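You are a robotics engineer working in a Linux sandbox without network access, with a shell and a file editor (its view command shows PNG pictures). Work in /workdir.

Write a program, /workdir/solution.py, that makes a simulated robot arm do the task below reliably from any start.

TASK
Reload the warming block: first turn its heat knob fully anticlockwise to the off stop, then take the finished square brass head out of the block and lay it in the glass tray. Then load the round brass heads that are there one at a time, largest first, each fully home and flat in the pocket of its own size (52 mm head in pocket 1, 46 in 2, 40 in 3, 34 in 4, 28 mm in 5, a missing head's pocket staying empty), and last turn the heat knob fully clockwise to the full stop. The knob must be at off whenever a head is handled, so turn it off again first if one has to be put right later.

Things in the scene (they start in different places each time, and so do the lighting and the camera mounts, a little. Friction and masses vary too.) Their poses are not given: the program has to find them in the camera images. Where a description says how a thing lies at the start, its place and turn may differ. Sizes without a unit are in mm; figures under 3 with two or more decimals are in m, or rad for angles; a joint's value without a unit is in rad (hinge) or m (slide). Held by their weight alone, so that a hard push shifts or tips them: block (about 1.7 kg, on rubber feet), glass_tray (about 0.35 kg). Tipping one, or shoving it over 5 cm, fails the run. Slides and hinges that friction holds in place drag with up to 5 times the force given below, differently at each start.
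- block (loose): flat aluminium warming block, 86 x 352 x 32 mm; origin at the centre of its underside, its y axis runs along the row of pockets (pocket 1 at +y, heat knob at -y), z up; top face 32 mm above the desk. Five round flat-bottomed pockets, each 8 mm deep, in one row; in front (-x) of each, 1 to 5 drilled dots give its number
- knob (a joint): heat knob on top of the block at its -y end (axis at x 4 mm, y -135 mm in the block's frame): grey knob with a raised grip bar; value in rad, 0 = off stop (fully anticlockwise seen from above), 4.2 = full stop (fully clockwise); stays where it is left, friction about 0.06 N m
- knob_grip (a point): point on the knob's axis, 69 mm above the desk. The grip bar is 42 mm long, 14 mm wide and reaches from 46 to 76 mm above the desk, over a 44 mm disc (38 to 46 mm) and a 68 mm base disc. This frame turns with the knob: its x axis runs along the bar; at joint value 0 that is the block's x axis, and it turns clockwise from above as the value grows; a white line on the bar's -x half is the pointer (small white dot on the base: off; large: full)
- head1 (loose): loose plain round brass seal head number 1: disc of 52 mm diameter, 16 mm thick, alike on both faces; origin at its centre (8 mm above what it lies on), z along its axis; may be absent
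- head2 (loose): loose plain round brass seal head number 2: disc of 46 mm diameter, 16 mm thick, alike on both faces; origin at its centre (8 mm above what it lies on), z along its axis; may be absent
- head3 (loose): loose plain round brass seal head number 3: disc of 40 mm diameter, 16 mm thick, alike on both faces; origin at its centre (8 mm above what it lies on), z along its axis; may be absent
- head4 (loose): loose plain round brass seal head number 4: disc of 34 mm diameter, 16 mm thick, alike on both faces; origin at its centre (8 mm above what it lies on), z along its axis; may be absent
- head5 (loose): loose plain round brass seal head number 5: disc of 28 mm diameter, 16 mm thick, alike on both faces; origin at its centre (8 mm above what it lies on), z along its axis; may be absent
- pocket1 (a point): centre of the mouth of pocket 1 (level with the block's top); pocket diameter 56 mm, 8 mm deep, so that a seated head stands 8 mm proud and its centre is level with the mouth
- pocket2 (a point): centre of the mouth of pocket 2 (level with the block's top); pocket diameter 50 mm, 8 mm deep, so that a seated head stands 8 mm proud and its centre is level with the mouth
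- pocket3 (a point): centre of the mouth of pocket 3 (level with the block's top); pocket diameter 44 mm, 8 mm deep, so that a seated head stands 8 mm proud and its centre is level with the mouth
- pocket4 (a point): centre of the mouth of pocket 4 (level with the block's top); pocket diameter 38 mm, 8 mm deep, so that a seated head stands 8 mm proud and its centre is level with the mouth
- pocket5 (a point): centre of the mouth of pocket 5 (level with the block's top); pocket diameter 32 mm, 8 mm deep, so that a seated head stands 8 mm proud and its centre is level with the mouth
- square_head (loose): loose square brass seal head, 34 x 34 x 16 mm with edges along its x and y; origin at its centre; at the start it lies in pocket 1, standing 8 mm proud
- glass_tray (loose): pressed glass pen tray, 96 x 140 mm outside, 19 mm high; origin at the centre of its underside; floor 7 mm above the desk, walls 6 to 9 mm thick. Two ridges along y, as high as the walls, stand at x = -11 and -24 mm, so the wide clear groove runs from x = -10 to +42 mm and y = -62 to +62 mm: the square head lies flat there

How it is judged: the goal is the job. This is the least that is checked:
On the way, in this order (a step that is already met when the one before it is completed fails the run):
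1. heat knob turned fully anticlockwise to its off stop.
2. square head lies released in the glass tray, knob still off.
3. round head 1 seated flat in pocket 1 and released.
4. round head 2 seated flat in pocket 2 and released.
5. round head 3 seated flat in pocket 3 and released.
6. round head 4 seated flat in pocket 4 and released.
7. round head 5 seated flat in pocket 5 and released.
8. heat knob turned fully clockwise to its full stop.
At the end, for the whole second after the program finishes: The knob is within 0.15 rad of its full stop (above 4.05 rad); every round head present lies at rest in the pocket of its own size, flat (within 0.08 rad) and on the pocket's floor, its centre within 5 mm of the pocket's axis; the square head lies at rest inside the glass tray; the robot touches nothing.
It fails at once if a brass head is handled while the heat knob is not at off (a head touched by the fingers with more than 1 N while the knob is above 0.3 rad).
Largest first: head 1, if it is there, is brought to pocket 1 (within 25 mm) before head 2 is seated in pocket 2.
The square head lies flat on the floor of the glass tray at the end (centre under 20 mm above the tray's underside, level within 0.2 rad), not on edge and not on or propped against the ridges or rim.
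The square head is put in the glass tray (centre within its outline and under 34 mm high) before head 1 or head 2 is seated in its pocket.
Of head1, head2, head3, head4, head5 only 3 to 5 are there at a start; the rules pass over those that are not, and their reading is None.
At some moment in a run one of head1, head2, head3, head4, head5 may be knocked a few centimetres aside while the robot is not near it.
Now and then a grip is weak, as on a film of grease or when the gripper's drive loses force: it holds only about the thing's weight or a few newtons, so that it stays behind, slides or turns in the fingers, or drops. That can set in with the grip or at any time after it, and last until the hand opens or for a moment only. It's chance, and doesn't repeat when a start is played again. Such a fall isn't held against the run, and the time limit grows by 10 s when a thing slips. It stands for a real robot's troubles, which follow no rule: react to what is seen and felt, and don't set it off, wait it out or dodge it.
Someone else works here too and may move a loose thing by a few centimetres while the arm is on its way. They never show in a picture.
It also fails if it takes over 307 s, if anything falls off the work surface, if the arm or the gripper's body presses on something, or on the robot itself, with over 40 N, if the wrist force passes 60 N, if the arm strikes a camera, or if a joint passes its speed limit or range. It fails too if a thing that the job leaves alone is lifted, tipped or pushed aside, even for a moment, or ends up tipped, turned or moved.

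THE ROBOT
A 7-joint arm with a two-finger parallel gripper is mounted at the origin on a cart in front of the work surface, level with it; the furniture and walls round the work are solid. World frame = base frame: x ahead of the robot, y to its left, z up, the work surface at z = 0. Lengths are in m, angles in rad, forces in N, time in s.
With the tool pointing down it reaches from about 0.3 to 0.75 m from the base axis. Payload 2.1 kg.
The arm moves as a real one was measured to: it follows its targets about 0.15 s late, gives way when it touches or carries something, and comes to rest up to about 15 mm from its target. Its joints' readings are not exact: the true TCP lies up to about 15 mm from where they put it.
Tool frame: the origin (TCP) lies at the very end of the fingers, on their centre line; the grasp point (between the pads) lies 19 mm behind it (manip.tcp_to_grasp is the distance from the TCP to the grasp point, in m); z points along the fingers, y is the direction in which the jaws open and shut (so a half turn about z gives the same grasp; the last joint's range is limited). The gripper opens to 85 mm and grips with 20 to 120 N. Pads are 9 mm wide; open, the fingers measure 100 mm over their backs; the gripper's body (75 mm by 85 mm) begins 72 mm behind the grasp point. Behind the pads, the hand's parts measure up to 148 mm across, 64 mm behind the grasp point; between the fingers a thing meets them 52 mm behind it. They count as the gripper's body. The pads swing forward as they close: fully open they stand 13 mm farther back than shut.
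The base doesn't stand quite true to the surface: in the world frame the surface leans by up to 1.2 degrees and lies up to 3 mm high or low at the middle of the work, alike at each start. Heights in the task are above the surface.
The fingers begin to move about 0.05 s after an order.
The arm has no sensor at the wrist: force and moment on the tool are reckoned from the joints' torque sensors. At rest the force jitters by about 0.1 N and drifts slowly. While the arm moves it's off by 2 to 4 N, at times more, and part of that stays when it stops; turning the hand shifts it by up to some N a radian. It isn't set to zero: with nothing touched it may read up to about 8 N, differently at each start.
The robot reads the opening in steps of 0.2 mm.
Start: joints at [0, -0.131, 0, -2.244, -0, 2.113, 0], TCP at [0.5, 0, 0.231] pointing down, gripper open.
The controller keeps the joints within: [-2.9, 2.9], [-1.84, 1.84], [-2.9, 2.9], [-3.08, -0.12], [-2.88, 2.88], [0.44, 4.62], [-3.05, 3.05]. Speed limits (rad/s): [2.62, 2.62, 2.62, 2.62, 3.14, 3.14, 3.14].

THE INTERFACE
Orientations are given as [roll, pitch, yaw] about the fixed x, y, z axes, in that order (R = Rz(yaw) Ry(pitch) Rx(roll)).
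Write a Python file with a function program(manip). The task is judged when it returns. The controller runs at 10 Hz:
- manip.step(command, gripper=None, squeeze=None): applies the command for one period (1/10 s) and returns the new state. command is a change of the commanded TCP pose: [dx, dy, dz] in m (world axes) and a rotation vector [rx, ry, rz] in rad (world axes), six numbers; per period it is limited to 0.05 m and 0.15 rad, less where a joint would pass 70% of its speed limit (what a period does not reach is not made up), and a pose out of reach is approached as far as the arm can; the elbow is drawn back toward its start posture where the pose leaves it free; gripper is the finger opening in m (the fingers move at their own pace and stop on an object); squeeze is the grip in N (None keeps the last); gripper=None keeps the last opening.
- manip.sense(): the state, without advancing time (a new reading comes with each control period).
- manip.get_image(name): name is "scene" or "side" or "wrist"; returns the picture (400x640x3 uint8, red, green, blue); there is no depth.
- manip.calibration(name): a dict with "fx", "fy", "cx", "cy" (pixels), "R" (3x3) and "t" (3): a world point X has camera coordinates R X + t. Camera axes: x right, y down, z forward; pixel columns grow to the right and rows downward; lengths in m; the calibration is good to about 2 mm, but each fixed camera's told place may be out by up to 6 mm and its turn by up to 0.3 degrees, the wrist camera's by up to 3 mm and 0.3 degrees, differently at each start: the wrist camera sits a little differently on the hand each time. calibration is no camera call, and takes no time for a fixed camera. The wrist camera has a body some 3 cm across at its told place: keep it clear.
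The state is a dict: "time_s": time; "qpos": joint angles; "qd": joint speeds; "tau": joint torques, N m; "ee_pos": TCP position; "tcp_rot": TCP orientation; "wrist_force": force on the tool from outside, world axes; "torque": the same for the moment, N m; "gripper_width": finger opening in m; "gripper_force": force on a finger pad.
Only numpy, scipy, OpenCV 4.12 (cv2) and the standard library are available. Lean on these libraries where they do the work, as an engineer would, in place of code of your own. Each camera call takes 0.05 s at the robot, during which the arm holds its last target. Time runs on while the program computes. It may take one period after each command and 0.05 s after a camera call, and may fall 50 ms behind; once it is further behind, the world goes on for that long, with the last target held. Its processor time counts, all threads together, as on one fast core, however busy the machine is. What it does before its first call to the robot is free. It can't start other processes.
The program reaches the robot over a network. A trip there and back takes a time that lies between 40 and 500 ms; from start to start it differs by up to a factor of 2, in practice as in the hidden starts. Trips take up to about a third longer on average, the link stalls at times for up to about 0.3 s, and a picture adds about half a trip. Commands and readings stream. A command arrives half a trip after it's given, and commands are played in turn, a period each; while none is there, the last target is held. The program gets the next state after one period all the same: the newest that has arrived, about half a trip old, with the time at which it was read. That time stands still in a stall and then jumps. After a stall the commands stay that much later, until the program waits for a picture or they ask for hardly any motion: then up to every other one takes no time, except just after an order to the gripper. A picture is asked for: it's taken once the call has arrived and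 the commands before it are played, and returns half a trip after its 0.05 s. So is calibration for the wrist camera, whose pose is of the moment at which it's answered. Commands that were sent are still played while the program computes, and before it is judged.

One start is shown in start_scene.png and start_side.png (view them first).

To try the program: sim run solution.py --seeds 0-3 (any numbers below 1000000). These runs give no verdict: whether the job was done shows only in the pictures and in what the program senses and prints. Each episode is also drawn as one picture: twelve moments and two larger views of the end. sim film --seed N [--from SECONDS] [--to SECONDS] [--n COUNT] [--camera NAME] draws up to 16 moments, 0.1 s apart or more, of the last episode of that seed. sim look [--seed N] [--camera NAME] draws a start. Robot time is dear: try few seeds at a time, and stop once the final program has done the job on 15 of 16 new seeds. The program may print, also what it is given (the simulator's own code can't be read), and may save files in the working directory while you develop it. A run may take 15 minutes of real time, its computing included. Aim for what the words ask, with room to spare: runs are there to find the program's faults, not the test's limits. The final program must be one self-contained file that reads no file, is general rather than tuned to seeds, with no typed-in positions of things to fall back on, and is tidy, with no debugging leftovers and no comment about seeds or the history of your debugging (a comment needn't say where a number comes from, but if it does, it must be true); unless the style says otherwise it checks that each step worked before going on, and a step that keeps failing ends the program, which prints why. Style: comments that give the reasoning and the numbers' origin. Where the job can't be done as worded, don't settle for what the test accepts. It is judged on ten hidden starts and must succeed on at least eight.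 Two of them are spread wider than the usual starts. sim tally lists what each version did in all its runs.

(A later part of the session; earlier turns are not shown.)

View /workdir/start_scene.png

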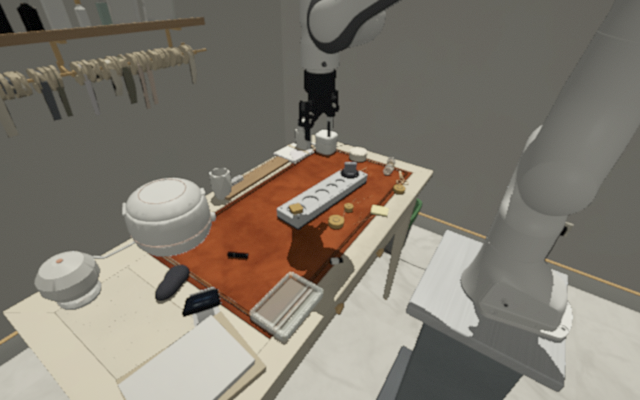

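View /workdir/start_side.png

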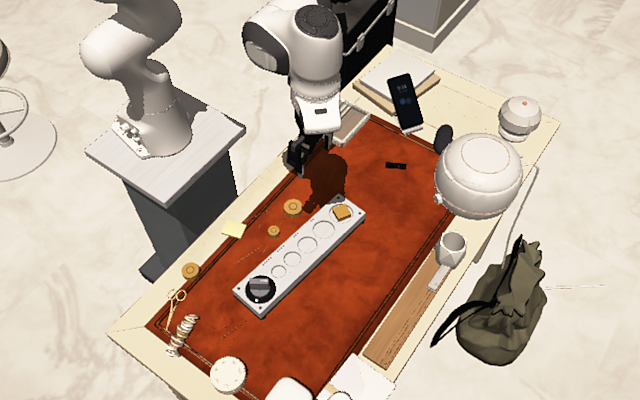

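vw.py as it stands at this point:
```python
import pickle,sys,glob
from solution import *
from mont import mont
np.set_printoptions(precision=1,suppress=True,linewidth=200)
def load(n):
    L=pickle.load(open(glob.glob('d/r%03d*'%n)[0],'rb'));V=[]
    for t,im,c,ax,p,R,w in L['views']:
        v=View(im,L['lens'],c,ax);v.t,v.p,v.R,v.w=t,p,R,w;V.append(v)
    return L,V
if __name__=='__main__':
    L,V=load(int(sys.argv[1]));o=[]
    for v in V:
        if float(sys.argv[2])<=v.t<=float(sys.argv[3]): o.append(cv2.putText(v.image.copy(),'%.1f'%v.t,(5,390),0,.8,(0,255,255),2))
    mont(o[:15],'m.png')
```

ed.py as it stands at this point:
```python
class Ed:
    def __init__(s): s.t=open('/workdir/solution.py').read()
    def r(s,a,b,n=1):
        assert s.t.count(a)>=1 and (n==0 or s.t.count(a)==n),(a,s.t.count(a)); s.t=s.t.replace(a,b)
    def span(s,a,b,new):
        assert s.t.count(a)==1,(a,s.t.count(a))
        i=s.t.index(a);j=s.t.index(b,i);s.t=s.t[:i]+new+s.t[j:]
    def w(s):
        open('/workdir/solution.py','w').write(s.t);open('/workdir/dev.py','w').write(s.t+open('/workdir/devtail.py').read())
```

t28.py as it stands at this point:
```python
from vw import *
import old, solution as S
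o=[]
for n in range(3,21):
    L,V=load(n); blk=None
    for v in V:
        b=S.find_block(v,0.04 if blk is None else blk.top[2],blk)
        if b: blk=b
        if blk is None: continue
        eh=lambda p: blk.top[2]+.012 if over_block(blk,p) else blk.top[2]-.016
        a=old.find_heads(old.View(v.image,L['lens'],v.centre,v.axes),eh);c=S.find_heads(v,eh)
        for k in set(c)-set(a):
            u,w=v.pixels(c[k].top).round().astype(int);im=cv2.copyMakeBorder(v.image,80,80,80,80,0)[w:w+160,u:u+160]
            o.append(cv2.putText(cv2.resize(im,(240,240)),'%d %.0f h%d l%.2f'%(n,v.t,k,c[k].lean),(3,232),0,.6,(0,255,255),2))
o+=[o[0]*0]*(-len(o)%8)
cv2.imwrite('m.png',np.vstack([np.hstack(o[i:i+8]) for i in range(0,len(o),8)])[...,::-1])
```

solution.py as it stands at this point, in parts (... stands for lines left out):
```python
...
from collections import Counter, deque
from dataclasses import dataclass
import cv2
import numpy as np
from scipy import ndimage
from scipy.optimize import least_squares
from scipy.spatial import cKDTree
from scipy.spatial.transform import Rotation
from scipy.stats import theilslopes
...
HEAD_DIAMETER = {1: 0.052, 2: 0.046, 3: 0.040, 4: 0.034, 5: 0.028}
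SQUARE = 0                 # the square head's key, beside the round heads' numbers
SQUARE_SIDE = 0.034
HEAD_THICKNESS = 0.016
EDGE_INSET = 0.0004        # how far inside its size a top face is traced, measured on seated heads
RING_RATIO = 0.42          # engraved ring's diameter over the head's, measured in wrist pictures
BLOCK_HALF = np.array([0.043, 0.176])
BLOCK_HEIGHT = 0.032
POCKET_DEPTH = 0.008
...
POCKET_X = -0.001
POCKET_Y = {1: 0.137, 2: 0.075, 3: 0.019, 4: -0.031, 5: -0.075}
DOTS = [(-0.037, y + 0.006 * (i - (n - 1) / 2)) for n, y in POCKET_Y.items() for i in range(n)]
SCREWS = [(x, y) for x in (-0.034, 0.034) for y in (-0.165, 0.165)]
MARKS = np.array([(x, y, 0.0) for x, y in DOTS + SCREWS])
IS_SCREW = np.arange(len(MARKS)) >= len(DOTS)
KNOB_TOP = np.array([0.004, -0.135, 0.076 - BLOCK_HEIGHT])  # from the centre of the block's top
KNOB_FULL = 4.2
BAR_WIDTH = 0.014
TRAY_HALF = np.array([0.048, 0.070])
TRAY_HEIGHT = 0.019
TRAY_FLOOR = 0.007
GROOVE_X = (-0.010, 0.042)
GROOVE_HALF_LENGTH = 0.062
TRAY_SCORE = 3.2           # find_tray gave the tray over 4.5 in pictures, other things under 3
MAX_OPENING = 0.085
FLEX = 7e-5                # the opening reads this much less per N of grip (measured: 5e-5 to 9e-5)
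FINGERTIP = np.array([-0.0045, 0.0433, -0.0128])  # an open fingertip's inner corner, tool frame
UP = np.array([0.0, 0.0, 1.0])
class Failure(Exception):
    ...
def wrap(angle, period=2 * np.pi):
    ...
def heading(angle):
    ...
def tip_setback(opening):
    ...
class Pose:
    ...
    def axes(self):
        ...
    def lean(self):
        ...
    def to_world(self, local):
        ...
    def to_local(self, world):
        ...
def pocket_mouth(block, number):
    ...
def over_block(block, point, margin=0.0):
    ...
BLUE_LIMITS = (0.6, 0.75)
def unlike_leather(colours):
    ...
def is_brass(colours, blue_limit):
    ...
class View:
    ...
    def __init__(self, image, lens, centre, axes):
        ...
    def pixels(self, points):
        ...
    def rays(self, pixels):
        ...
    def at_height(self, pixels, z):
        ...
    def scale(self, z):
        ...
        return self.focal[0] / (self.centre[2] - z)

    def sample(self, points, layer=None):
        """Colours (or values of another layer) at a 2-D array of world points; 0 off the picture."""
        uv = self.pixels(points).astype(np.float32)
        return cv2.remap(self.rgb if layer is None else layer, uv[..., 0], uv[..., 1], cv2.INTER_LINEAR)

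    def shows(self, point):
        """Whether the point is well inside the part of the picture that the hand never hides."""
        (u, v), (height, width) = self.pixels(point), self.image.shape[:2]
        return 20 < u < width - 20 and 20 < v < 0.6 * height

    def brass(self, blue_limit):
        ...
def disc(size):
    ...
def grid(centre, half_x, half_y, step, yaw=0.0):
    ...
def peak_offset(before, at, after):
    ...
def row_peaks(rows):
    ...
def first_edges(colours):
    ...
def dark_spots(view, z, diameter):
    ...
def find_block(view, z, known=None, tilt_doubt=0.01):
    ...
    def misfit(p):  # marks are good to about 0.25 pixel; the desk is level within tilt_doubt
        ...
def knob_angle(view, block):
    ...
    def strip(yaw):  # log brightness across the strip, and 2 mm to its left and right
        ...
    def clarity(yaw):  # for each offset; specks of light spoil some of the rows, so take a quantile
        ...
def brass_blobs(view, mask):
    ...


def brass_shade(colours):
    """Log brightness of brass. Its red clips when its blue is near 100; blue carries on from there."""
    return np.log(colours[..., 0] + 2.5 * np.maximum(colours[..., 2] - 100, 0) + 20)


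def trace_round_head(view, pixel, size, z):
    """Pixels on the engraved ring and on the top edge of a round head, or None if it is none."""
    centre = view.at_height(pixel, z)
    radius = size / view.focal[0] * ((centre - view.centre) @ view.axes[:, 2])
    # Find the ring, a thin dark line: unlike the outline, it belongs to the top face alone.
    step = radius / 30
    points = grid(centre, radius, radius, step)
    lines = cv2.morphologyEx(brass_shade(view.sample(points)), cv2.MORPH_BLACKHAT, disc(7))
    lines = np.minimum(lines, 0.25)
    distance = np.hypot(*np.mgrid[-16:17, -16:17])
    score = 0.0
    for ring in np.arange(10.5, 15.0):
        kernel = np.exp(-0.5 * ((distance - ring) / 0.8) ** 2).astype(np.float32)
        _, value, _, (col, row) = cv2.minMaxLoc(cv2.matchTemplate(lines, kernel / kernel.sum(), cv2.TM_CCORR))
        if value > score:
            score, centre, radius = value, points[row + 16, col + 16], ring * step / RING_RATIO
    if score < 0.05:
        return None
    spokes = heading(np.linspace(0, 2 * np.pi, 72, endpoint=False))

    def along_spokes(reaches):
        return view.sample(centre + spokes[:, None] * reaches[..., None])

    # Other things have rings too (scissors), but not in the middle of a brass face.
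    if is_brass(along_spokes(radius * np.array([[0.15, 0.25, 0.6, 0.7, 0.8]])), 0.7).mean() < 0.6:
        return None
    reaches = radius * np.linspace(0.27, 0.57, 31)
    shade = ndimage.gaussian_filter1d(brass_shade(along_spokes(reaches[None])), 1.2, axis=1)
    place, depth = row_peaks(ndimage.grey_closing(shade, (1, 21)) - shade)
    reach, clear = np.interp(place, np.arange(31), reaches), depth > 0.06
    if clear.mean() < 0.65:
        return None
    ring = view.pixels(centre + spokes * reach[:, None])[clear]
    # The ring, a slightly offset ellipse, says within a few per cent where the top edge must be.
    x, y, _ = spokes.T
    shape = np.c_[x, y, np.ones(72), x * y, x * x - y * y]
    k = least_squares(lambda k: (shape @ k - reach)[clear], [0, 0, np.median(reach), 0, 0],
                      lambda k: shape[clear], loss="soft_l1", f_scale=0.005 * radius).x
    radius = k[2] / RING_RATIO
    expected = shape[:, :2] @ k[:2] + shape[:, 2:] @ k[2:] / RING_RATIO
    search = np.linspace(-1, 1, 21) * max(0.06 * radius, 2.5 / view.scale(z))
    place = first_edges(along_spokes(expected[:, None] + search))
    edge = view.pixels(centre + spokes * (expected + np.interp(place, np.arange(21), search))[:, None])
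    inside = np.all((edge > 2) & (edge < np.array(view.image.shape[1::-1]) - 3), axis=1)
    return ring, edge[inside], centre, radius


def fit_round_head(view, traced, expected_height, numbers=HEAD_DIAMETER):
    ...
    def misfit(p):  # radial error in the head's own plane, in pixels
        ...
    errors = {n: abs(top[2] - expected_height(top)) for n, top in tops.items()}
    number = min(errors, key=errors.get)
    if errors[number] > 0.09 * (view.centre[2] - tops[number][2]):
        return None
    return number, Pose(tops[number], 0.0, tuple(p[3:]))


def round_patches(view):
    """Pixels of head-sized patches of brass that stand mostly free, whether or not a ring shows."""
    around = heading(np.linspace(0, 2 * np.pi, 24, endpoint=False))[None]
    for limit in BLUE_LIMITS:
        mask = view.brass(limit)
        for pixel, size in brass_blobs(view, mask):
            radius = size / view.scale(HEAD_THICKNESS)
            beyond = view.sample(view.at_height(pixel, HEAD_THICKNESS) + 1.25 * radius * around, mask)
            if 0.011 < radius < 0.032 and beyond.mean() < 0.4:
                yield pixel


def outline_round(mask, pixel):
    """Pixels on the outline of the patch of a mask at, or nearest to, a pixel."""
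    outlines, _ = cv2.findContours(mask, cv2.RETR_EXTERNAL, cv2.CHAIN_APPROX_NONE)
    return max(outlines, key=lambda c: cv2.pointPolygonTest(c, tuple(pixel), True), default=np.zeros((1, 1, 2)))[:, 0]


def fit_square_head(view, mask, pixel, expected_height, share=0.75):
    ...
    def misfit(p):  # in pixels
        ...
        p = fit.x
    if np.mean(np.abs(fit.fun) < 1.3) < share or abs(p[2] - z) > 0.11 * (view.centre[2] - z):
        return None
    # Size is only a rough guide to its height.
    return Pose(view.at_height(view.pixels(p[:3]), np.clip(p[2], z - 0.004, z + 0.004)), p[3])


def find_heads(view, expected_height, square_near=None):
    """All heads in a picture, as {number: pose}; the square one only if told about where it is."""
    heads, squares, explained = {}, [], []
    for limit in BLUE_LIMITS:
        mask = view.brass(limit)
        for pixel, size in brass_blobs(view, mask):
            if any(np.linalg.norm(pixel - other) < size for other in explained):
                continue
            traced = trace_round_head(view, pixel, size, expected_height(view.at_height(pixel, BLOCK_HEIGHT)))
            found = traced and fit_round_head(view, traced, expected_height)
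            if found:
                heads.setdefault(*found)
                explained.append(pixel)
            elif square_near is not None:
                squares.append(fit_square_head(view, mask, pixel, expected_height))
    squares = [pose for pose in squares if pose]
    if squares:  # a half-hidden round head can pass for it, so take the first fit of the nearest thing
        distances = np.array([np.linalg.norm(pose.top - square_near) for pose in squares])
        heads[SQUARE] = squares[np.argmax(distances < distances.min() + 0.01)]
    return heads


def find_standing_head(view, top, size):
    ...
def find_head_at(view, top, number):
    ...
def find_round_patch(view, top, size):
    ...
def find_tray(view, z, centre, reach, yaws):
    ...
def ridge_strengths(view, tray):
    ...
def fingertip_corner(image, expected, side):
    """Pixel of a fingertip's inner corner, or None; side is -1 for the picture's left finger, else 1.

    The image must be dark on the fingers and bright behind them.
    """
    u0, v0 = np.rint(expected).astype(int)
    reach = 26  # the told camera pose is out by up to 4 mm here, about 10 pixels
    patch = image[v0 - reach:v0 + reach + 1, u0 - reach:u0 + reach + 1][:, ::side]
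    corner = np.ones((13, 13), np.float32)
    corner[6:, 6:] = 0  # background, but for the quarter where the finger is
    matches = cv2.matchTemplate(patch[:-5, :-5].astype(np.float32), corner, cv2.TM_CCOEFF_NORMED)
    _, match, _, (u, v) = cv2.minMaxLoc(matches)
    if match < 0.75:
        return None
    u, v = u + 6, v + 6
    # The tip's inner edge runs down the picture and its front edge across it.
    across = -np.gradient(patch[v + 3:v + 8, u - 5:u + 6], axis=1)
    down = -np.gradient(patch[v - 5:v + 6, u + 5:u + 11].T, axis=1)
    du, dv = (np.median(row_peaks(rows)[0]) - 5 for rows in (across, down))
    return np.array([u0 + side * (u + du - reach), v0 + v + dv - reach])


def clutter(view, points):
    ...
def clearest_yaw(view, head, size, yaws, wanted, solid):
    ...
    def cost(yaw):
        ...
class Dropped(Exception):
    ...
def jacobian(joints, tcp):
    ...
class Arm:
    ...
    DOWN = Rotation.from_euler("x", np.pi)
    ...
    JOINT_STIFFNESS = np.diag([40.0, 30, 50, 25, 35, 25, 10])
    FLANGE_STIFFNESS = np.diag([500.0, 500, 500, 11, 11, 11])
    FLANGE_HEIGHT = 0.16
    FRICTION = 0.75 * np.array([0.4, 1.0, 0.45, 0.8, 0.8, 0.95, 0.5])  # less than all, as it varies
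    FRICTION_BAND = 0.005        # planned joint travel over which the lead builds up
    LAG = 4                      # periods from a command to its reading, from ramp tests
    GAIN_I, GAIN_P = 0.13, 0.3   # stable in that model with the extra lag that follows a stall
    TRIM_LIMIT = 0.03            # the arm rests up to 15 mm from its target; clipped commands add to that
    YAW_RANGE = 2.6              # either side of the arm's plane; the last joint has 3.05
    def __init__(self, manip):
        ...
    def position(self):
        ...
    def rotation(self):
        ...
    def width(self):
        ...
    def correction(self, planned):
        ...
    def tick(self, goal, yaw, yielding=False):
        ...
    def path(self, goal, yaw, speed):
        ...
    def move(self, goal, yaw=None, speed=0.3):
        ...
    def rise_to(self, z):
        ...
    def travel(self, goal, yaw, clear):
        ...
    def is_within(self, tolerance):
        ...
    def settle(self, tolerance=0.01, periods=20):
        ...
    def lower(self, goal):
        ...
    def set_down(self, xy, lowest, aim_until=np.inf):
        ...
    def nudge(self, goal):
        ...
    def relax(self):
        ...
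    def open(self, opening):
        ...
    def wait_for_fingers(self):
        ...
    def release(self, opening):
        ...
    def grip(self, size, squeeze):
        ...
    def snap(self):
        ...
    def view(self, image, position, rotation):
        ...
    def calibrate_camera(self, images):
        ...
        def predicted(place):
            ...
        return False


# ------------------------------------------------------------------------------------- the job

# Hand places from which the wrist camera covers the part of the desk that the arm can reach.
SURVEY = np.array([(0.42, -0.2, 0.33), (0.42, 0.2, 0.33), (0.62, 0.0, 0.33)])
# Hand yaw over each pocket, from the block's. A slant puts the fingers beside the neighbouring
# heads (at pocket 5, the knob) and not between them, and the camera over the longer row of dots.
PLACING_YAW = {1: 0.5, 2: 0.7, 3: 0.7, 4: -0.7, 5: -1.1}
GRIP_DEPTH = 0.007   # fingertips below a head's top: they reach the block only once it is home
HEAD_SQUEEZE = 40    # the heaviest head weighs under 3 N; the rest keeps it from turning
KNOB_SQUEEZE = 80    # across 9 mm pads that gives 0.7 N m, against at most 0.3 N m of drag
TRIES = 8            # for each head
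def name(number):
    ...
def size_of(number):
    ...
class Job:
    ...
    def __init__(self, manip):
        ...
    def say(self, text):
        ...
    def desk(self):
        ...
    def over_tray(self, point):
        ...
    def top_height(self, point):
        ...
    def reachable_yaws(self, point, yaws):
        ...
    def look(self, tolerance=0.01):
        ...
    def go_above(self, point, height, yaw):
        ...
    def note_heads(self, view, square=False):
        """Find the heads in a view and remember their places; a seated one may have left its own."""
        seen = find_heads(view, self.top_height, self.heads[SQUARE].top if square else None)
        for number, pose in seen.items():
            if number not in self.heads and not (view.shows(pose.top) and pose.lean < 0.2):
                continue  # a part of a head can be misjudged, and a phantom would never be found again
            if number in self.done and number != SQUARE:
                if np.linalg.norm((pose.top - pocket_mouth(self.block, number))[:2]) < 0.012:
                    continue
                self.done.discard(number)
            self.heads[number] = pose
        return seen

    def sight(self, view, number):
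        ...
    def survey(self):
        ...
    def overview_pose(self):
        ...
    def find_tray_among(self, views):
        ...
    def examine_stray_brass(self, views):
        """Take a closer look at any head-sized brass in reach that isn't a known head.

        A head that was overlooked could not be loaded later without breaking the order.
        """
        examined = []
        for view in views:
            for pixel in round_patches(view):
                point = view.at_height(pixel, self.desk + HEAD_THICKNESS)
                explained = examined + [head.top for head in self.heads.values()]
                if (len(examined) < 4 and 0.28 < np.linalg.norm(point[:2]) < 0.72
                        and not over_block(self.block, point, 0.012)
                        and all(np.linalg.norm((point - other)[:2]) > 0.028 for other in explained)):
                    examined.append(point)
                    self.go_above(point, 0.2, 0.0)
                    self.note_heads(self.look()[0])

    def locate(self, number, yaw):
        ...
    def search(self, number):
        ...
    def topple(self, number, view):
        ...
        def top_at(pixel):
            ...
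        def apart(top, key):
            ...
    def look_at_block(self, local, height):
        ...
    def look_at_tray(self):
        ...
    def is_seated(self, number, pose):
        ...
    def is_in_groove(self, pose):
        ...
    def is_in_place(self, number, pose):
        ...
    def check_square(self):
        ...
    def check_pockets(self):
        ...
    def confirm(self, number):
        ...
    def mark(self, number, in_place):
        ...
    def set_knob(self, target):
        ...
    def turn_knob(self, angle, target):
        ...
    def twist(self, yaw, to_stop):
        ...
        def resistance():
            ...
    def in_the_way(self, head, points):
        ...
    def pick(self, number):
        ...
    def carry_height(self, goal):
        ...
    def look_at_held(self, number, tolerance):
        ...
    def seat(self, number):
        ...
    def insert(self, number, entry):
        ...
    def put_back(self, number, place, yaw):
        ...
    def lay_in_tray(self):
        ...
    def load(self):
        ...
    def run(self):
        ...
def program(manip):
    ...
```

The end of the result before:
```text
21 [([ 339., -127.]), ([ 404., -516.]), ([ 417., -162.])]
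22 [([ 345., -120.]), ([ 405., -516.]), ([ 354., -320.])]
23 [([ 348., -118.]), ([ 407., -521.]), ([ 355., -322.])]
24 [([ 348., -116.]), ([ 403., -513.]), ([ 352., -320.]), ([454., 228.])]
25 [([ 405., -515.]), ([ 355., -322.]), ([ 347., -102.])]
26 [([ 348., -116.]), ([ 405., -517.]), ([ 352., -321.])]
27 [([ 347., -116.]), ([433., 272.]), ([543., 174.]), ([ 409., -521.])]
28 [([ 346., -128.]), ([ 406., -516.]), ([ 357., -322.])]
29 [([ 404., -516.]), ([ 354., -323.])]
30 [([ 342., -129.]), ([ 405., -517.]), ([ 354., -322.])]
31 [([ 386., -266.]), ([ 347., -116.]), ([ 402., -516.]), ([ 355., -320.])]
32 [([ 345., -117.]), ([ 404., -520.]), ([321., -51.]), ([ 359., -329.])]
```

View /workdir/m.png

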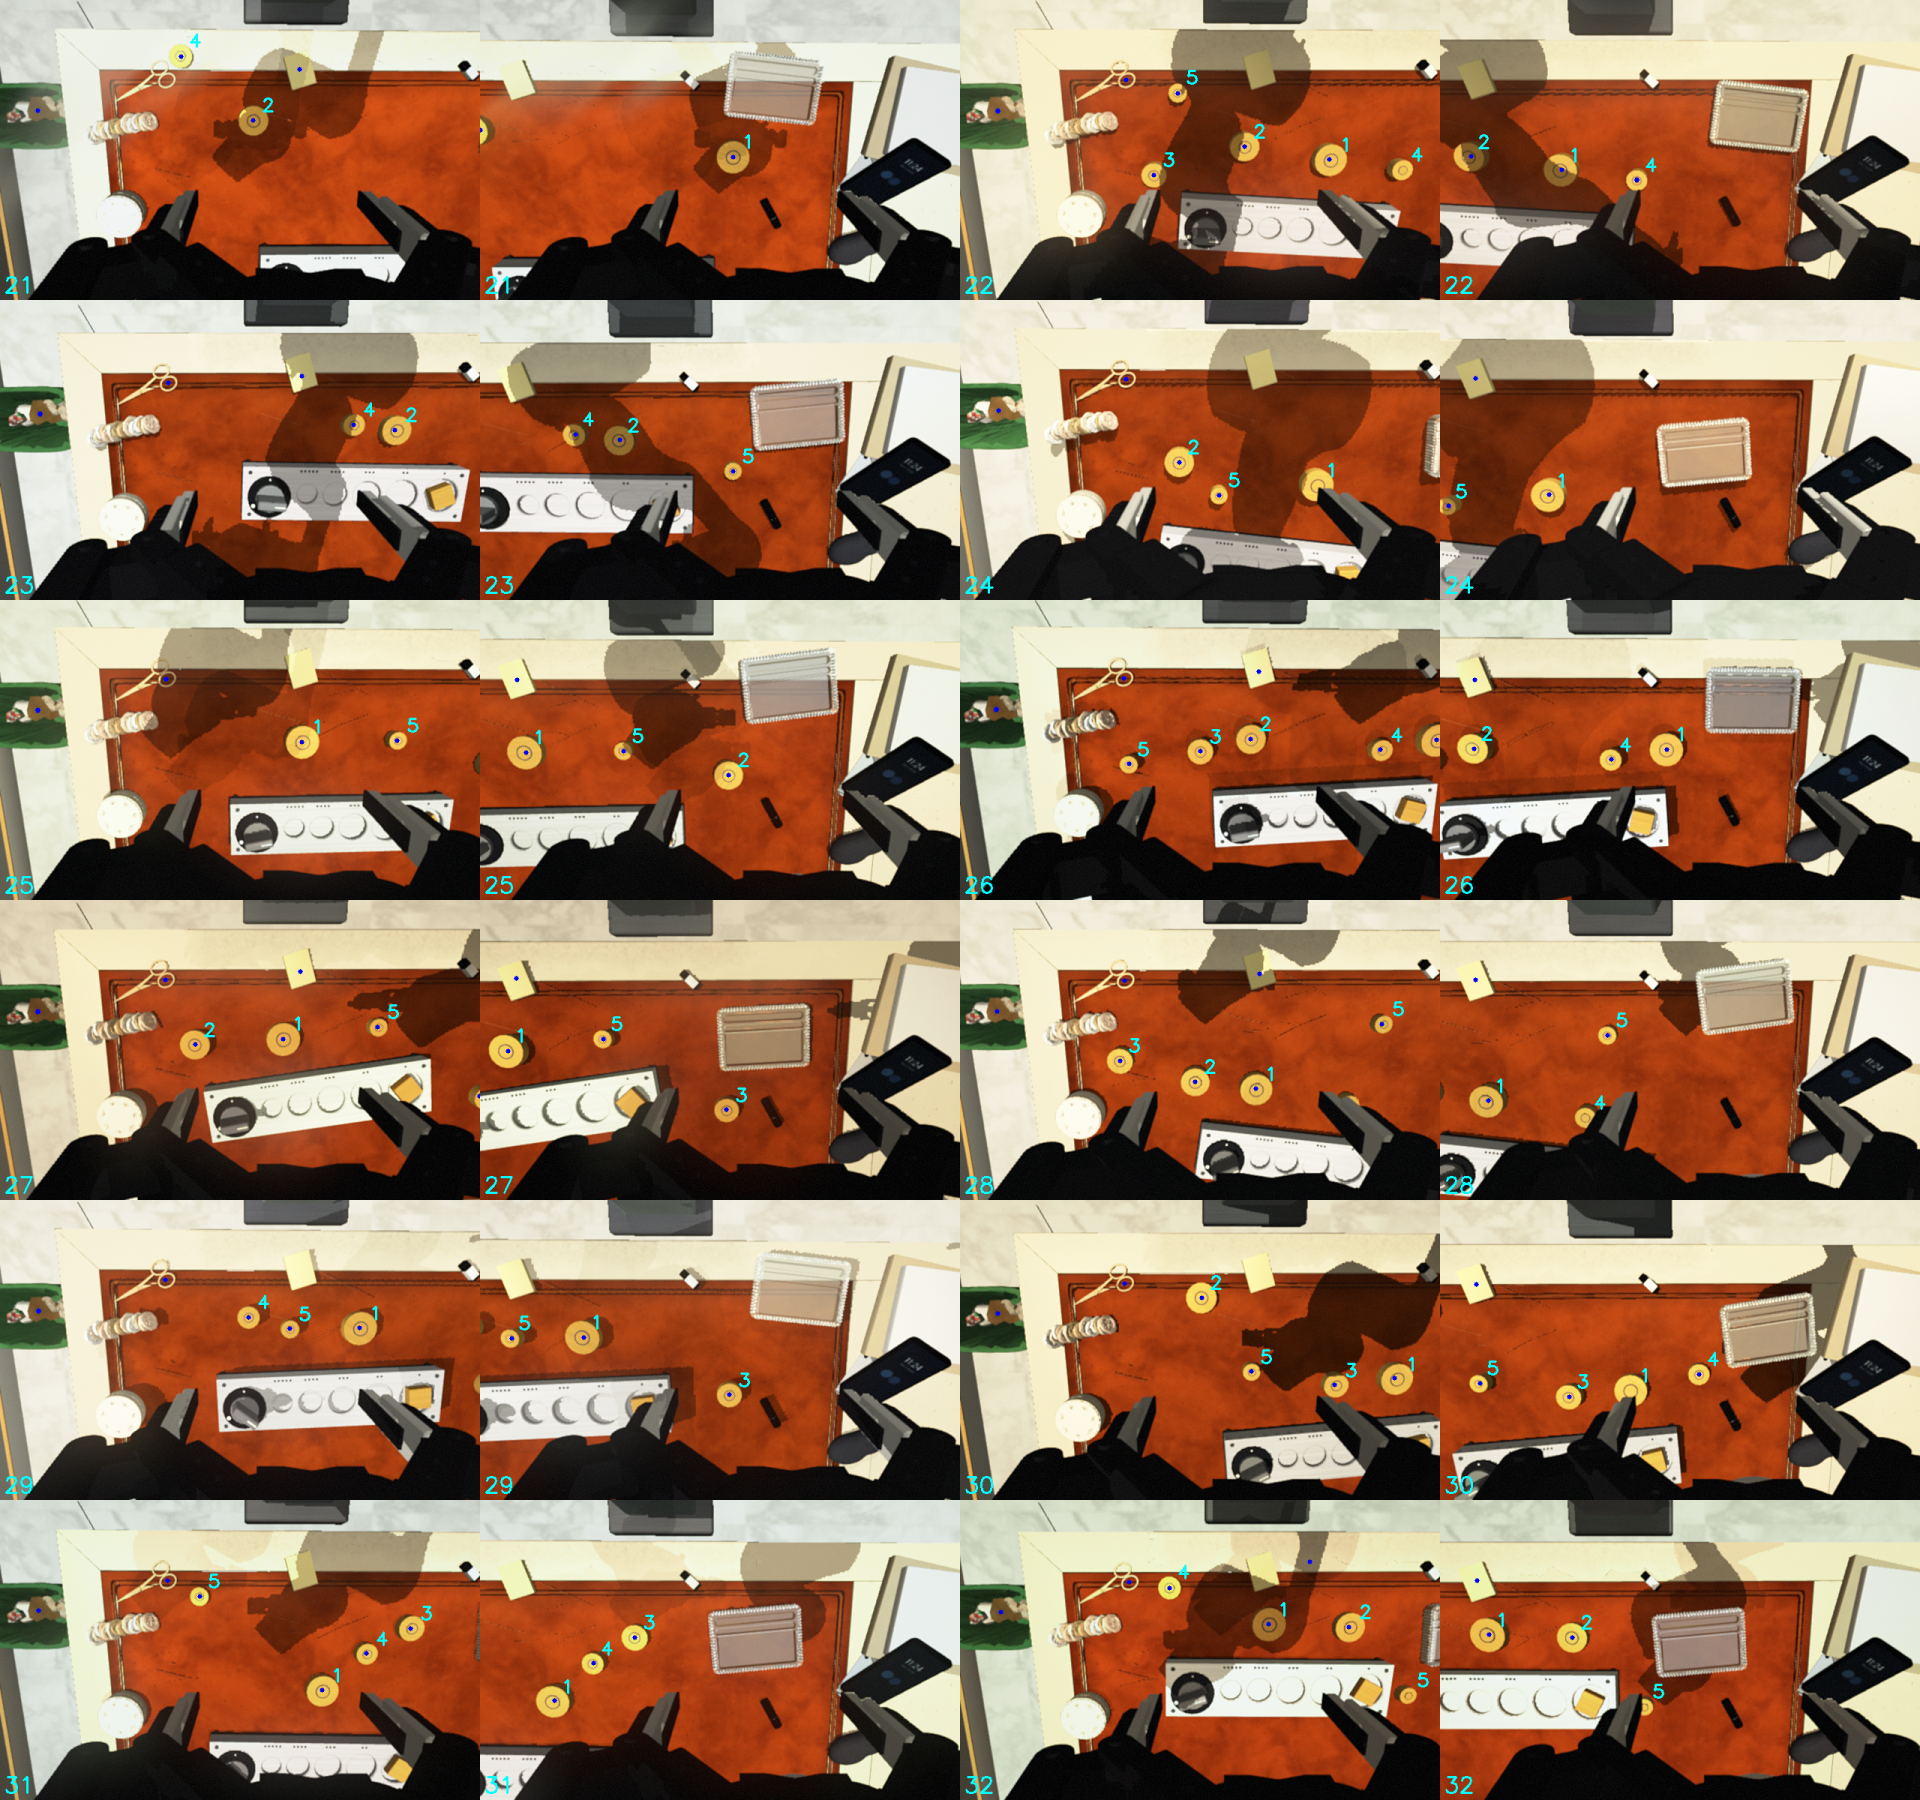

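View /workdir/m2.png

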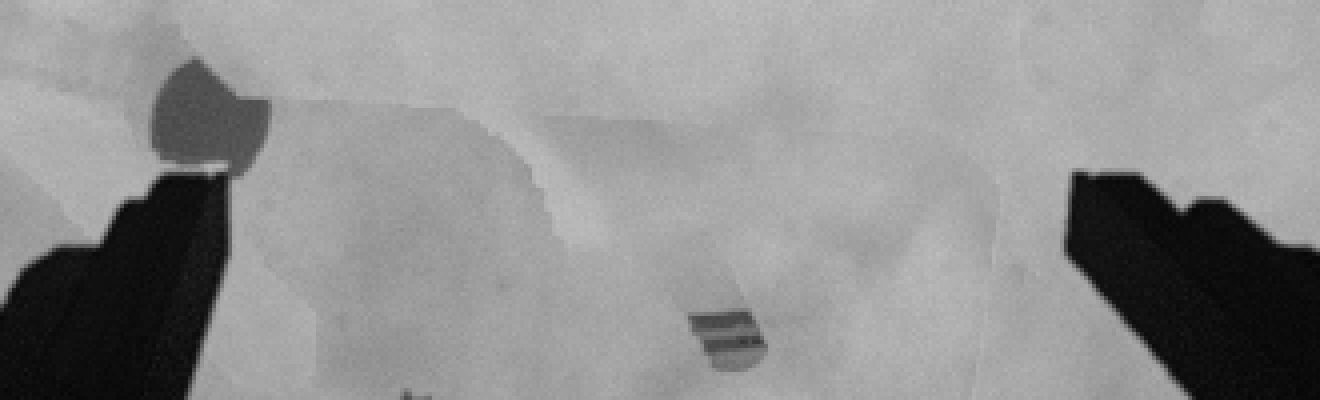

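```bash
cd /workdir && cat > t30.py <<'E'
from vw import *
import solution as S
rows=[];o=[]
sp=heading(np.linspace(0,2*np.pi,72,endpoint=False))
for n in range(3,33):
    L,V=load(n); blk=None
    for v in V:
        b=S.find_block(v,0.04 if blk is None else blk.top[2],blk)
        if b: blk=b
        if blk is None: continue
        eh=lambda p: blk.top[2]+.012 if over_block(blk,p) else blk.top[2]-.016
        for k,h in S.find_heads(v,eh).items():
            c=v.sample(h.to_world(sp[:,None]*np.array([.15,.25,.6,.7,.8])[:,None]*HEAD_DIAMETER[k]/2))
            sh=is_brass(c,.7).mean(); g=brass_shade(c); tex=np.median(np.abs(np.diff(g,axis=0)))
            tex2=np.percentile(np.abs(g-np.roll(g,3,0)),60)
            u,w=v.pixels(h.top).round().astype(int);im=cv2.copyMakeBorder(v.image,60,60,60,60,0)[w:w+120,u:u+120]
            rows.append((n,v.t,k,sh,tex*100,tex2*100,h.top[0]*1e3,h.top[1]*1e3,(h.top[2]-eh(h.top))*1e3,h.lean,v.p[2]*1e3));o.append(im)
R=np.array(rows);np.set_printoptions(precision=2);i=np.argsort(-R[:,5])[:16];print(len(R));print(R[i]);j=np.argsort(-abs(R[:,8]))[:16];print(R[j]);print(R[(R[:,7]<-370)])
o=[cv2.resize(o[k],(240,240)) for k in [*i,*j]]
cv2.imwrite('m.png',np.vstack([np.hstack(o[i:i+8]) for i in range(0,len(o),8)])[...,::-1])
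E
python3 t30.py
```

View /workdir/m.png

```text
1612
[[  27.     26.35    5.      0.89    2.21   10.72  433.97 -389.72  -22.12    0.45  203.73]
 [   5.     89.92    3.      1.      1.47    3.67  564.11  -73.     -3.81    0.03  113.81]
 [  17.    139.62    5.      1.      1.22    3.05  626.31  -45.56   -6.94    0.05  124.76]
 [  17.    137.89    3.      1.      1.09    3.01  620.94   49.36   -3.2     0.06  212.72]
 [  17.    203.12    3.      1.      1.06    2.86  619.74   50.07   -3.68    0.04  212.53]
 [   5.    110.57    4.      1.      1.26    2.84  557.48 -122.2    -3.55    0.01  111.87]
 [   4.     11.45    2.      1.      1.19    2.8   433.01  -52.67    4.07    0.08  229.5 ]
 [  17.    109.29    3.      1.      1.04    2.75  621.58   47.82   -4.4     0.04  212.  ]
 [  19.     67.25    2.      1.      1.09    2.73  512.9  -264.83    4.09    0.01  106.29]
 [  17.    137.89    2.      1.      1.13    2.72  621.67  104.94   -2.72    0.03  212.72]
 [  17.    109.29    5.      1.      1.03    2.7   625.27  -46.68   -4.27    0.02  212.  ]
 [  18.     67.09    2.      1.      1.05    2.65  512.99 -264.84    3.93    0.01  106.56]
 [  17.    174.81    3.      1.      1.21    2.64  620.31   49.15   -4.62    0.05  210.85]
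 [  17.    176.64    5.      1.      0.93    2.64  622.94  -46.5    -4.17    0.01  123.29]
 [  19.    152.24    4.      1.      1.01    2.57  368.62 -197.42    3.27    0.05  106.4 ]
 [  17.    109.29    2.      1.      1.14    2.57  622.01  103.6    -3.32    0.01  212.  ]]
[[  32.     11.28    5.      0.81    0.41    2.01  537.38  133.76   26.41    0.17  329.84]
 [  27.     26.35    5.      0.89    2.21   10.72  433.97 -389.72  -22.12    0.45  203.73]
 [  29.     12.14    3.      0.79    0.09    0.25  537.87  205.42  -20.92    0.08  231.54]
 [   4.     92.16    1.      0.81    0.15    0.6   644.64  149.92  -20.04    0.08  261.86]
 [  12.     37.46    4.      0.82    0.23    0.72  508.83   84.92   19.78    0.03  111.24]
 [  29.     12.14    3.      0.79    0.08    0.25  530.26  212.45  -17.43    0.11  231.54]
 [  10.     53.22    5.      0.84    0.26    0.77  542.65  -63.38  -17.43    0.26   63.85]
 [  25.     10.84    5.      0.79    0.07    0.28  457.58   31.79   17.25    0.1   329.15]
 [   9.    117.05    3.      0.99    0.93    2.02  561.8  -147.58  -16.7     0.03  106.32]
 [  11.     11.01    4.      0.81    0.13    0.46  416.14  137.92   15.96    0.18  330.45]
 [  16.    106.24    5.      0.79    0.09    0.31  520.    141.34   15.53    0.07  330.66]
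 [  10.    141.42    5.      0.98    0.6     1.32  636.94 -130.04   15.05    0.03   65.12]
 [  17.    101.17    5.      1.      0.72    1.36  626.57  -44.65   14.92    0.01   65.4 ]
 [  17.    102.16    5.      1.      0.66    1.42  628.02  -45.36   14.86    0.01   65.14]
 [  15.    143.87    5.      0.98    0.85    1.76  553.51  -77.91   14.84    0.05   64.13]
 [   3.    137.57    5.      1.      0.7     1.46  531.   -186.71   14.77    0.01   64.96]]
[[   6.     72.49    2.      1.      0.16    0.26  490.99 -372.97    5.      0.01  107.82]
 [   6.     75.58    2.      1.      1.09    1.91  495.24 -373.93    5.43    0.03   37.04]
 [  27.     26.35    5.      0.89    2.21   10.72  433.97 -389.72  -22.12    0.45  203.73]]
```

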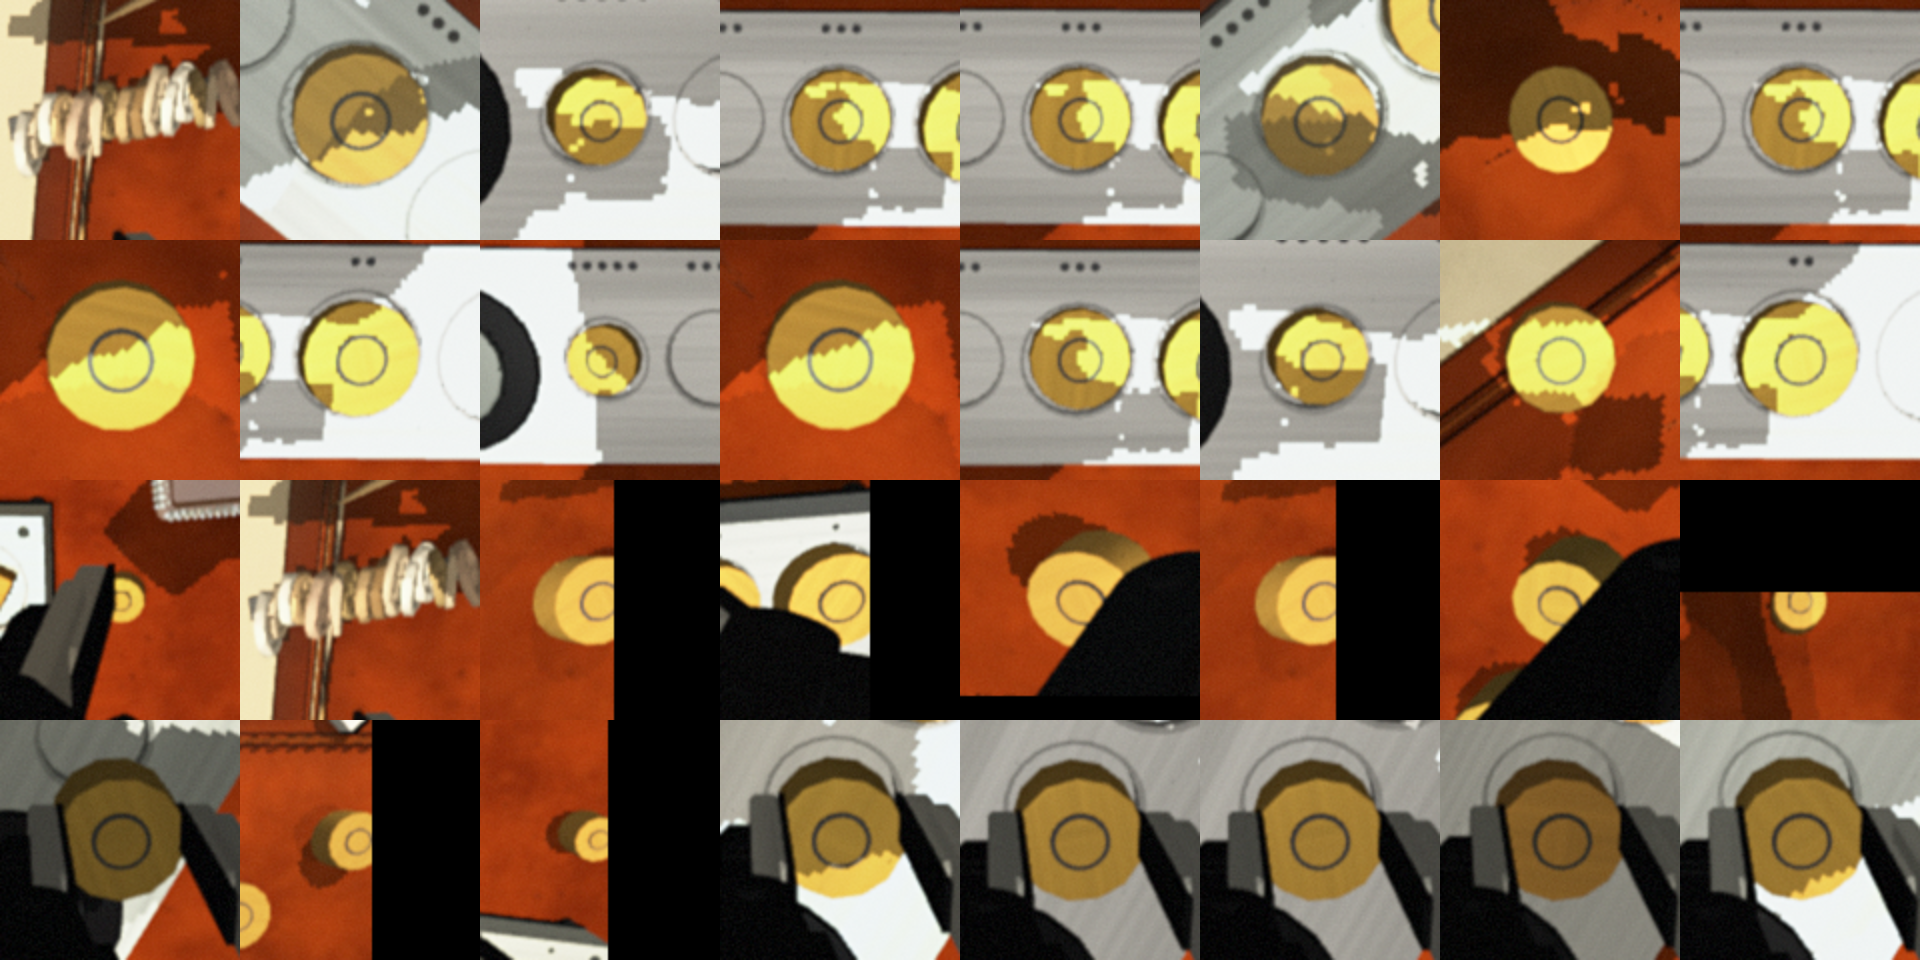

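```bash
cd /workdir && cp solution.py old.py && cat > e41.py <<'E'
from ed import Ed
e=Ed()
e.span("    # Other things have rings too","    reaches = radius * np.linspace(0.27","")
e.span('    def shows(self','    def brass','')
e.span('''            if number not in self.heads and not (view.shows''','''            if number in self.done and''','')
e.r('''def trace_round_head(''','''def is_plain_brass(view, face, radius, share):
    """Whether a round face is smooth and at least this share of it shows as brass.

    Scissors and coins have rings too, and the size of a half-hidden head can be misjudged.
    """
    spokes = heading(np.linspace(0, 2 * np.pi, 24, endpoint=False))
    reaches = radius * np.array([0.15, 0.25, 0.6, 0.7, 0.8])  # clear of a head's ring and edge
    colours = view.sample(face.to_world(spokes[:, None] * reaches[:, None]))
    shade = brass_shade(colours)
    roughness = np.percentile(np.abs(shade - np.roll(shade, 1, axis=0)), 60)  # heads: under 0.04; coins: 0.1
    return roughness < 0.06 and is_brass(colours, BLUE_LIMITS[-1]).mean() >= share


def trace_round_head(''')
e.r("def find_heads(view, expected_height, square_near=None):","def find_heads(view, expected_height, square_near=None, share=0.9):")
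e.r('''            if found:
                heads.setdefault(*found)
                explained.append(pixel)
''','''            if found:
                number, pose = found
                if is_plain_brass(view, pose, HEAD_DIAMETER[number] / 2, share):
                    heads.setdefault(number, pose)
                    explained.append(pixel)
''')
e.span('def round_patches(','def outline_round','''def round_patches(view, z):
    """Places of head-sized patches of brass that stand mostly free, whether or not a ring shows."""
    around = heading(np.linspace(0, 2 * np.pi, 24, endpoint=False))[None]
    for limit in BLUE_LIMITS:
        mask = view.brass(limit)
        for pixel, size in brass_blobs(view, mask):
            top, radius = view.at_height(pixel, z), size / view.scale(z)
            if (0.011 < radius < 0.032 and view.sample(top + 1.25 * radius * around, mask).mean() < 0.4
                    and is_plain_brass(view, Pose(top), radius, 0.9)):
                yield top


''')
e.span('''            for pixel in round_patches(view):''','''                    examined.append(point)''','''            half_hidden = [head.top for head in find_heads(view, self.top_height, share=0.6).values()]
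            for point in [*half_hidden, *round_patches(view, self.desk + HEAD_THICKNESS)]:
                explained = examined + [head.top for head in self.heads.values()]
                if (len(examined) < 4 and 0.28 < np.linalg.norm(point[:2]) < 0.72 and abs(point[1]) < SURVEY_WIDTH
                        and not over_block(self.block, point, 0.012)
                        and all(np.linalg.norm((point - other)[:2]) > 0.028 for other in explained)):
''')
e.r('''# Hand yaw over each pocket''','''SURVEY_WIDTH = 0.45  # to either side; further out the pictures show the floor and piled-up things
# Hand yaw over each pocket''')
e.r("    matches = cv2.matchTemplate(patch[:-5, :-5].astype(np.float32), corner","    levelled = np.minimum(patch[:-5, :-5], 40)  # so that brass or shadow behind makes no corner\n    matches = cv2.matchTemplate(levelled.astype(np.float32), corner")
e.w()
E
python3 e41.py; cat > t31.py <<'E'
from vw import *
import old, solution as S
lost=[];tot=0
for n in range(3,33):
    L,V=load(n); blk=None
    sv=[v for v in V if v.t<15.5 and v.p[2]>.2]
    for v in V:
        b=S.find_block(v,0.04 if blk is None else blk.top[2],blk)
        if b: blk=b
        if blk is None: continue
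        eh=lambda p: blk.top[2]+.012 if over_block(blk,p) else blk.top[2]-.016
        a=old.find_heads(old.View(v.image,L['lens'],v.centre,v.axes),eh);c=S.find_heads(v,eh);tot+=len(c)
        for k in set(a)-set(c):
            u,w=v.pixels(a[k].top).round().astype(int)
            if 40<u<600 and 30<w<245 or np.linalg.norm((a[k].top-v.p)[:2])<.02: lost.append(cv2.putText(cv2.resize(cv2.copyMakeBorder(v.image,60,60,60,60,0)[w:w+120,u:u+120],(240,240)),'%d %.0f h%d'%(n,v.t,k),(3,232),0,.6,(0,255,255),2))
    ims=[v.image for v in V[:7]];beh=np.max([i[...,0].astype(np.float32)-i[...,1] for i in ims],0);v=V[3]
    tips=[v.pixels(v.p+v.R@(FINGERTIP*[1,-s,1])) for s in (-1,1)]
    r=[(S.fingertip_corner(beh,t,s),old.fingertip_corner(beh,t,s)) for t,s in zip(tips,(-1,1))]
    hs={};[hs.update(S.find_heads(v,lambda p:.026)) for v in sv]
    st={tuple((p[:2]*25).round()*40) for v in sv for p in S.round_patches(v,.026) if abs(p[1])<.45 and np.linalg.norm(p[:2])<.72 and all(np.linalg.norm((p-h.top)[:2])>.028 for h in hs.values())}
    print(n,sorted(hs),[None if a is None else 'new' if b is None else (a-b).round(1).tolist() for a,b in r],[(int(a),int(b)) for a,b in st])
print(tot,len(lost));o=lost[:32];o+=[o[0]*0]*(-len(o)%8)
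cv2.imwrite('m.png',np.vstack([np.hstack(o[i:i+8]) for i in range(0,len(o),8)])[...,::-1])
E
python3 t31.py
```

View /workdir/m.png

```text
3 [1, 2, 3, 4, 5] [[0.0, 0.0], [-0.1, 0.0]] [(560, 40), (520, 40)]
4 [1, 2, 3] [[0.0, -0.0], [-0.1, 0.0]] [(640, 120), (640, 160)]
5 [1, 3, 4, 5] [[-0.0, -0.0], [-0.0, -0.0]] [(560, 40), (600, 40)]
6 [1, 2, 3, 4, 5] [[0.0, 0.0], [0.0, -0.0]] [(600, 80), (440, 40), (600, 40)]
7 [1, 2, 3, 4, 5] [[0.0, 0.0], [-0.0, 0.0]] [(560, 120), (520, 120)]
8 [1, 2, 4, 5] [[0.0, -0.0], [-0.1, -0.0]] [(600, 120)]
9 [1, 2, 5] [[0.0, -0.0], [-0.0, 0.0]] [(320, -120), (560, 80), (520, 80)]
10 [1, 2, 3, 4, 5] [[0.0, -0.0], [-0.0, -0.1]] [(640, 80)]
11 [1, 2, 3, 4, 5] [[0.0, 0.0], [-0.1, -0.0]] [(600, 80)]
12 [1, 3, 4, 5] [[0.0, 0.0], [-0.1, -0.1]] [(360, -120), (640, 120)]
13 [1, 2, 3, 5] [[0.3, 0.0], [-0.1, 0.0]] [(360, -120), (560, 80), (520, 80)]
14 [1, 2, 3] [[0.0, 0.0], [-0.1, 0.0]] [(320, -120), (520, 0), (440, -80), (440, -40)]
15 [2, 3, 4, 5] [[0.0, -0.2], [-0.2, -0.0]] [(560, 160), (360, -120), (560, 120), (520, 160)]
16 [2, 4, 5] [[0.0, -0.0], [-0.0, -0.1]] [(360, -120), (320, -120), (640, 120)]
17 [2, 3, 5] [[0.0, 0.0], [-0.0, -0.1]] [(360, -120), (600, 160), (640, 160)]
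18 [1, 2, 3, 4] [[0.0, 0.0], [-0.1, -0.0]] [(360, -120), (600, 120), (480, 120), (480, 80)]
19 [1, 2, 3, 4] [[0.0, 0.0], [-0.1, -0.0]] [(360, -120), (600, 120), (480, 120), (480, 80)]
20 [1, 2, 4] [[0.1, -0.0], [-0.1, 0.0]] [(360, -120), (680, 120), (680, 160)]
21 [1, 2, 4] [[0.1, -0.0], [-0.1, 0.0]] [(360, -120), (680, 120), (680, 160)]
22 [1, 2, 3, 4, 5] [[-10.1, 19.7], [-0.1, 0.0]] [(600, 80)]
23 [2, 4, 5] [[-0.0, 0.0], [-0.0, -0.0]] [(560, 80), (560, 120), (520, 120)]
24 [1, 2, 5] [[0.0, -0.0], [-0.1, -0.1]] [(360, -120), (680, 40)]
25 [1, 2, 5] [[0.2, -0.0], [-0.3, -0.0]] [(600, 80), (360, -120)]
26 [1, 2, 3, 4, 5] [[0.0, -0.0], [0.0, -0.1]] [(360, -120), (560, 120)]
27 [1, 2, 3, 5] [[0.0, -0.0], [-0.0, -0.0]] [(360, -120), (520, 40)]
28 [1, 2, 3, 4, 5] [[0.0, -0.0], [-0.2, 0.0]] [(360, -120), (680, 80), (680, 120)]
29 [1, 3, 4, 5] [[0.3, -0.0], [-0.1, 0.0]] [(560, 80), (520, 80)]
30 [1, 2, 3, 4, 5] [[0.0, -0.0], [-0.0, 0.0]] [(360, -120), (640, 160)]
31 [1, 3, 4, 5] [[0.0, -0.0], [-0.0, -0.0]] [(680, 40)]
32 [1, 2, 4, 5] [[-0.0, 0.0], [-0.1, -0.1]] [(360, -120), (560, 40), (520, 40)]
1526 1
```

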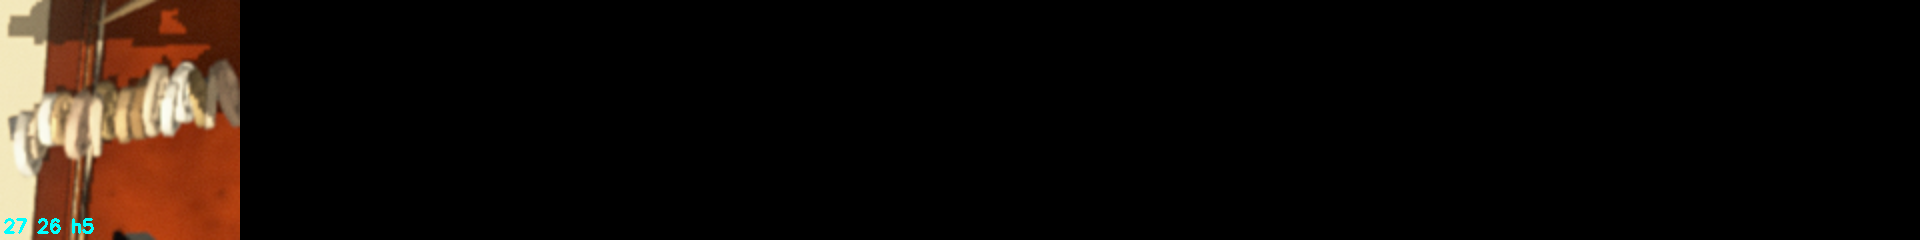

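```bash
cd /workdir && awk 'length>120' solution.py; sim run solution.py --seeds 220-223
```

```text
seed 220: ran (145.75 s, 2.48 s of it while the program computed)
  peaks (forces smoothed over 0.04 s; joint_speed as a share of its limit): {'wrist_N': 9.62, 'joint_speed': 0.4}; upsets: ['head4 knocked at 8.0 s']
  printed:
     16.1 s  found the block, the tray and heads [1, 2, 4]
     19.0 s  the knob is at 2.60 rad
     32.8 s  the knob is at -0.00 rad
     49.7 s  the square head is in its place
     68.7 s  head 1 is in its place
     74.9 s  head 2 slipped out of the fingers
     95.6 s  head 2 is in its place
    109.0 s  head 4 leans on the rim
    112.9 s  head 4 is in its place
    117.0 s  the knob is at -0.00 rad
    136.6 s  the knob is at 4.20 rad
    141.0 s  the square head is in its place
    144.3 s  finished
seed 221: ran (286.82 s, 2.88 s of it while the program computed)
  peaks (forces smoothed over 0.04 s; joint_speed as a share of its limit): {'wrist_N': 10.66, 'joint_speed': 0.49}; upsets: ['glass_tray was moved 17 mm at 25.2 s']
  printed:
     11.2 s  found the block, the tray and heads [1, 2, 3, 4, 5]
     14.2 s  the knob is at 1.04 rad
     23.8 s  the knob is at -0.01 rad
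     32.2 s  the square head slipped out of the fingers
     49.2 s  the square head is in its place
     74.3 s  head 1 is in its place
     95.7 s  head 2 is in its place
    111.6 s  head 3 is in its place
    127.6 s  head 4 is in its place
    144.9 s  head 5 is in its place
    148.9 s  the knob is at 0.00 rad
    167.8 s  the knob is at 4.20 rad
    171.6 s  the square head is in its place
    177.2 s  the knob is at 4.21 rad
    196.5 s  the knob is at -0.00 rad
    199.0 s  head 1 is in its place
    203.3 s  the knob is at -0.01 rad
    223.1 s  the knob is at 4.21 rad
    226.8 s  the square head is in its place
    231.7 s  the knob is at 4.21 rad
    251.9 s  the knob is at -0.01 rad
    254.5 s  head 1 is in its place
    258.8 s  the knob is at -0.00 rad
    278.7 s  the knob is at 4.21 rad
    282.4 s  the square head is in its place
    285.4 s  stopped: the heads do not stay in their places
seed 222: ran (137.39 s, 2.17 s of it while the program computed)
  peaks (forces smoothed over 0.04 s; joint_speed as a share of its limit): {'wrist_N': 11.97, 'joint_speed': 0.48}; upsets: ['head2 knocked at 32.3 s', 'glass_tray was moved 31 mm at 37.8 s']
  printed:
     13.8 s  found the block, the tray and heads [2, 4, 5]
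     16.2 s  the knob is at 2.39 rad
     29.5 s  the knob is at -0.00 rad
     48.0 s  the square head is in its place
     69.2 s  head 2 leans on the rim
     73.2 s  head 2 is in its place
     88.7 s  head 4 is in its place
    104.6 s  head 5 is in its place
    108.8 s  the knob is at 0.00 rad
    129.1 s  the knob is at 4.20 rad
    132.9 s  the square head is in its place
    136.0 s  finished
seed 223: ran (171.47 s, 2.73 s of it while the program computed)
  peaks (forces smoothed over 0.04 s; joint_speed as a share of its limit): {'wrist_N': 9.61, 'joint_speed': 0.39}; upsets: ['glass_tray was moved 23 mm at 33.7 s', 'head1 knocked at 35.5 s']
  printed:
     14.4 s  found the block, the tray and heads [1, 2, 3, 4, 5]
     17.2 s  the knob is at 1.21 rad
     27.0 s  the knob is at -0.00 rad
     43.2 s  the square head is in its place
     64.1 s  head 1 is in its place
     70.2 s  bad grip on head 2: 44 mm, 18 N
     89.1 s  head 2 is in its place
    104.0 s  head 3 is in its place
    120.1 s  head 4 is in its place
    137.1 s  head 5 is in its place
    141.2 s  the knob is at -0.01 rad
    162.4 s  the knob is at 4.21 rad
    166.4 s  the square head is in its place
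    170.1 s  finished
seed 220 drawn, picture: /workdir/pics/film_46_220.png
seed 221 drawn, picture: /workdir/pics/film_46_221.png
seed 222 drawn, picture: /workdir/pics/film_46_222.png
seed 223 drawn, picture: /workdir/pics/film_46_223.png
4 run
```

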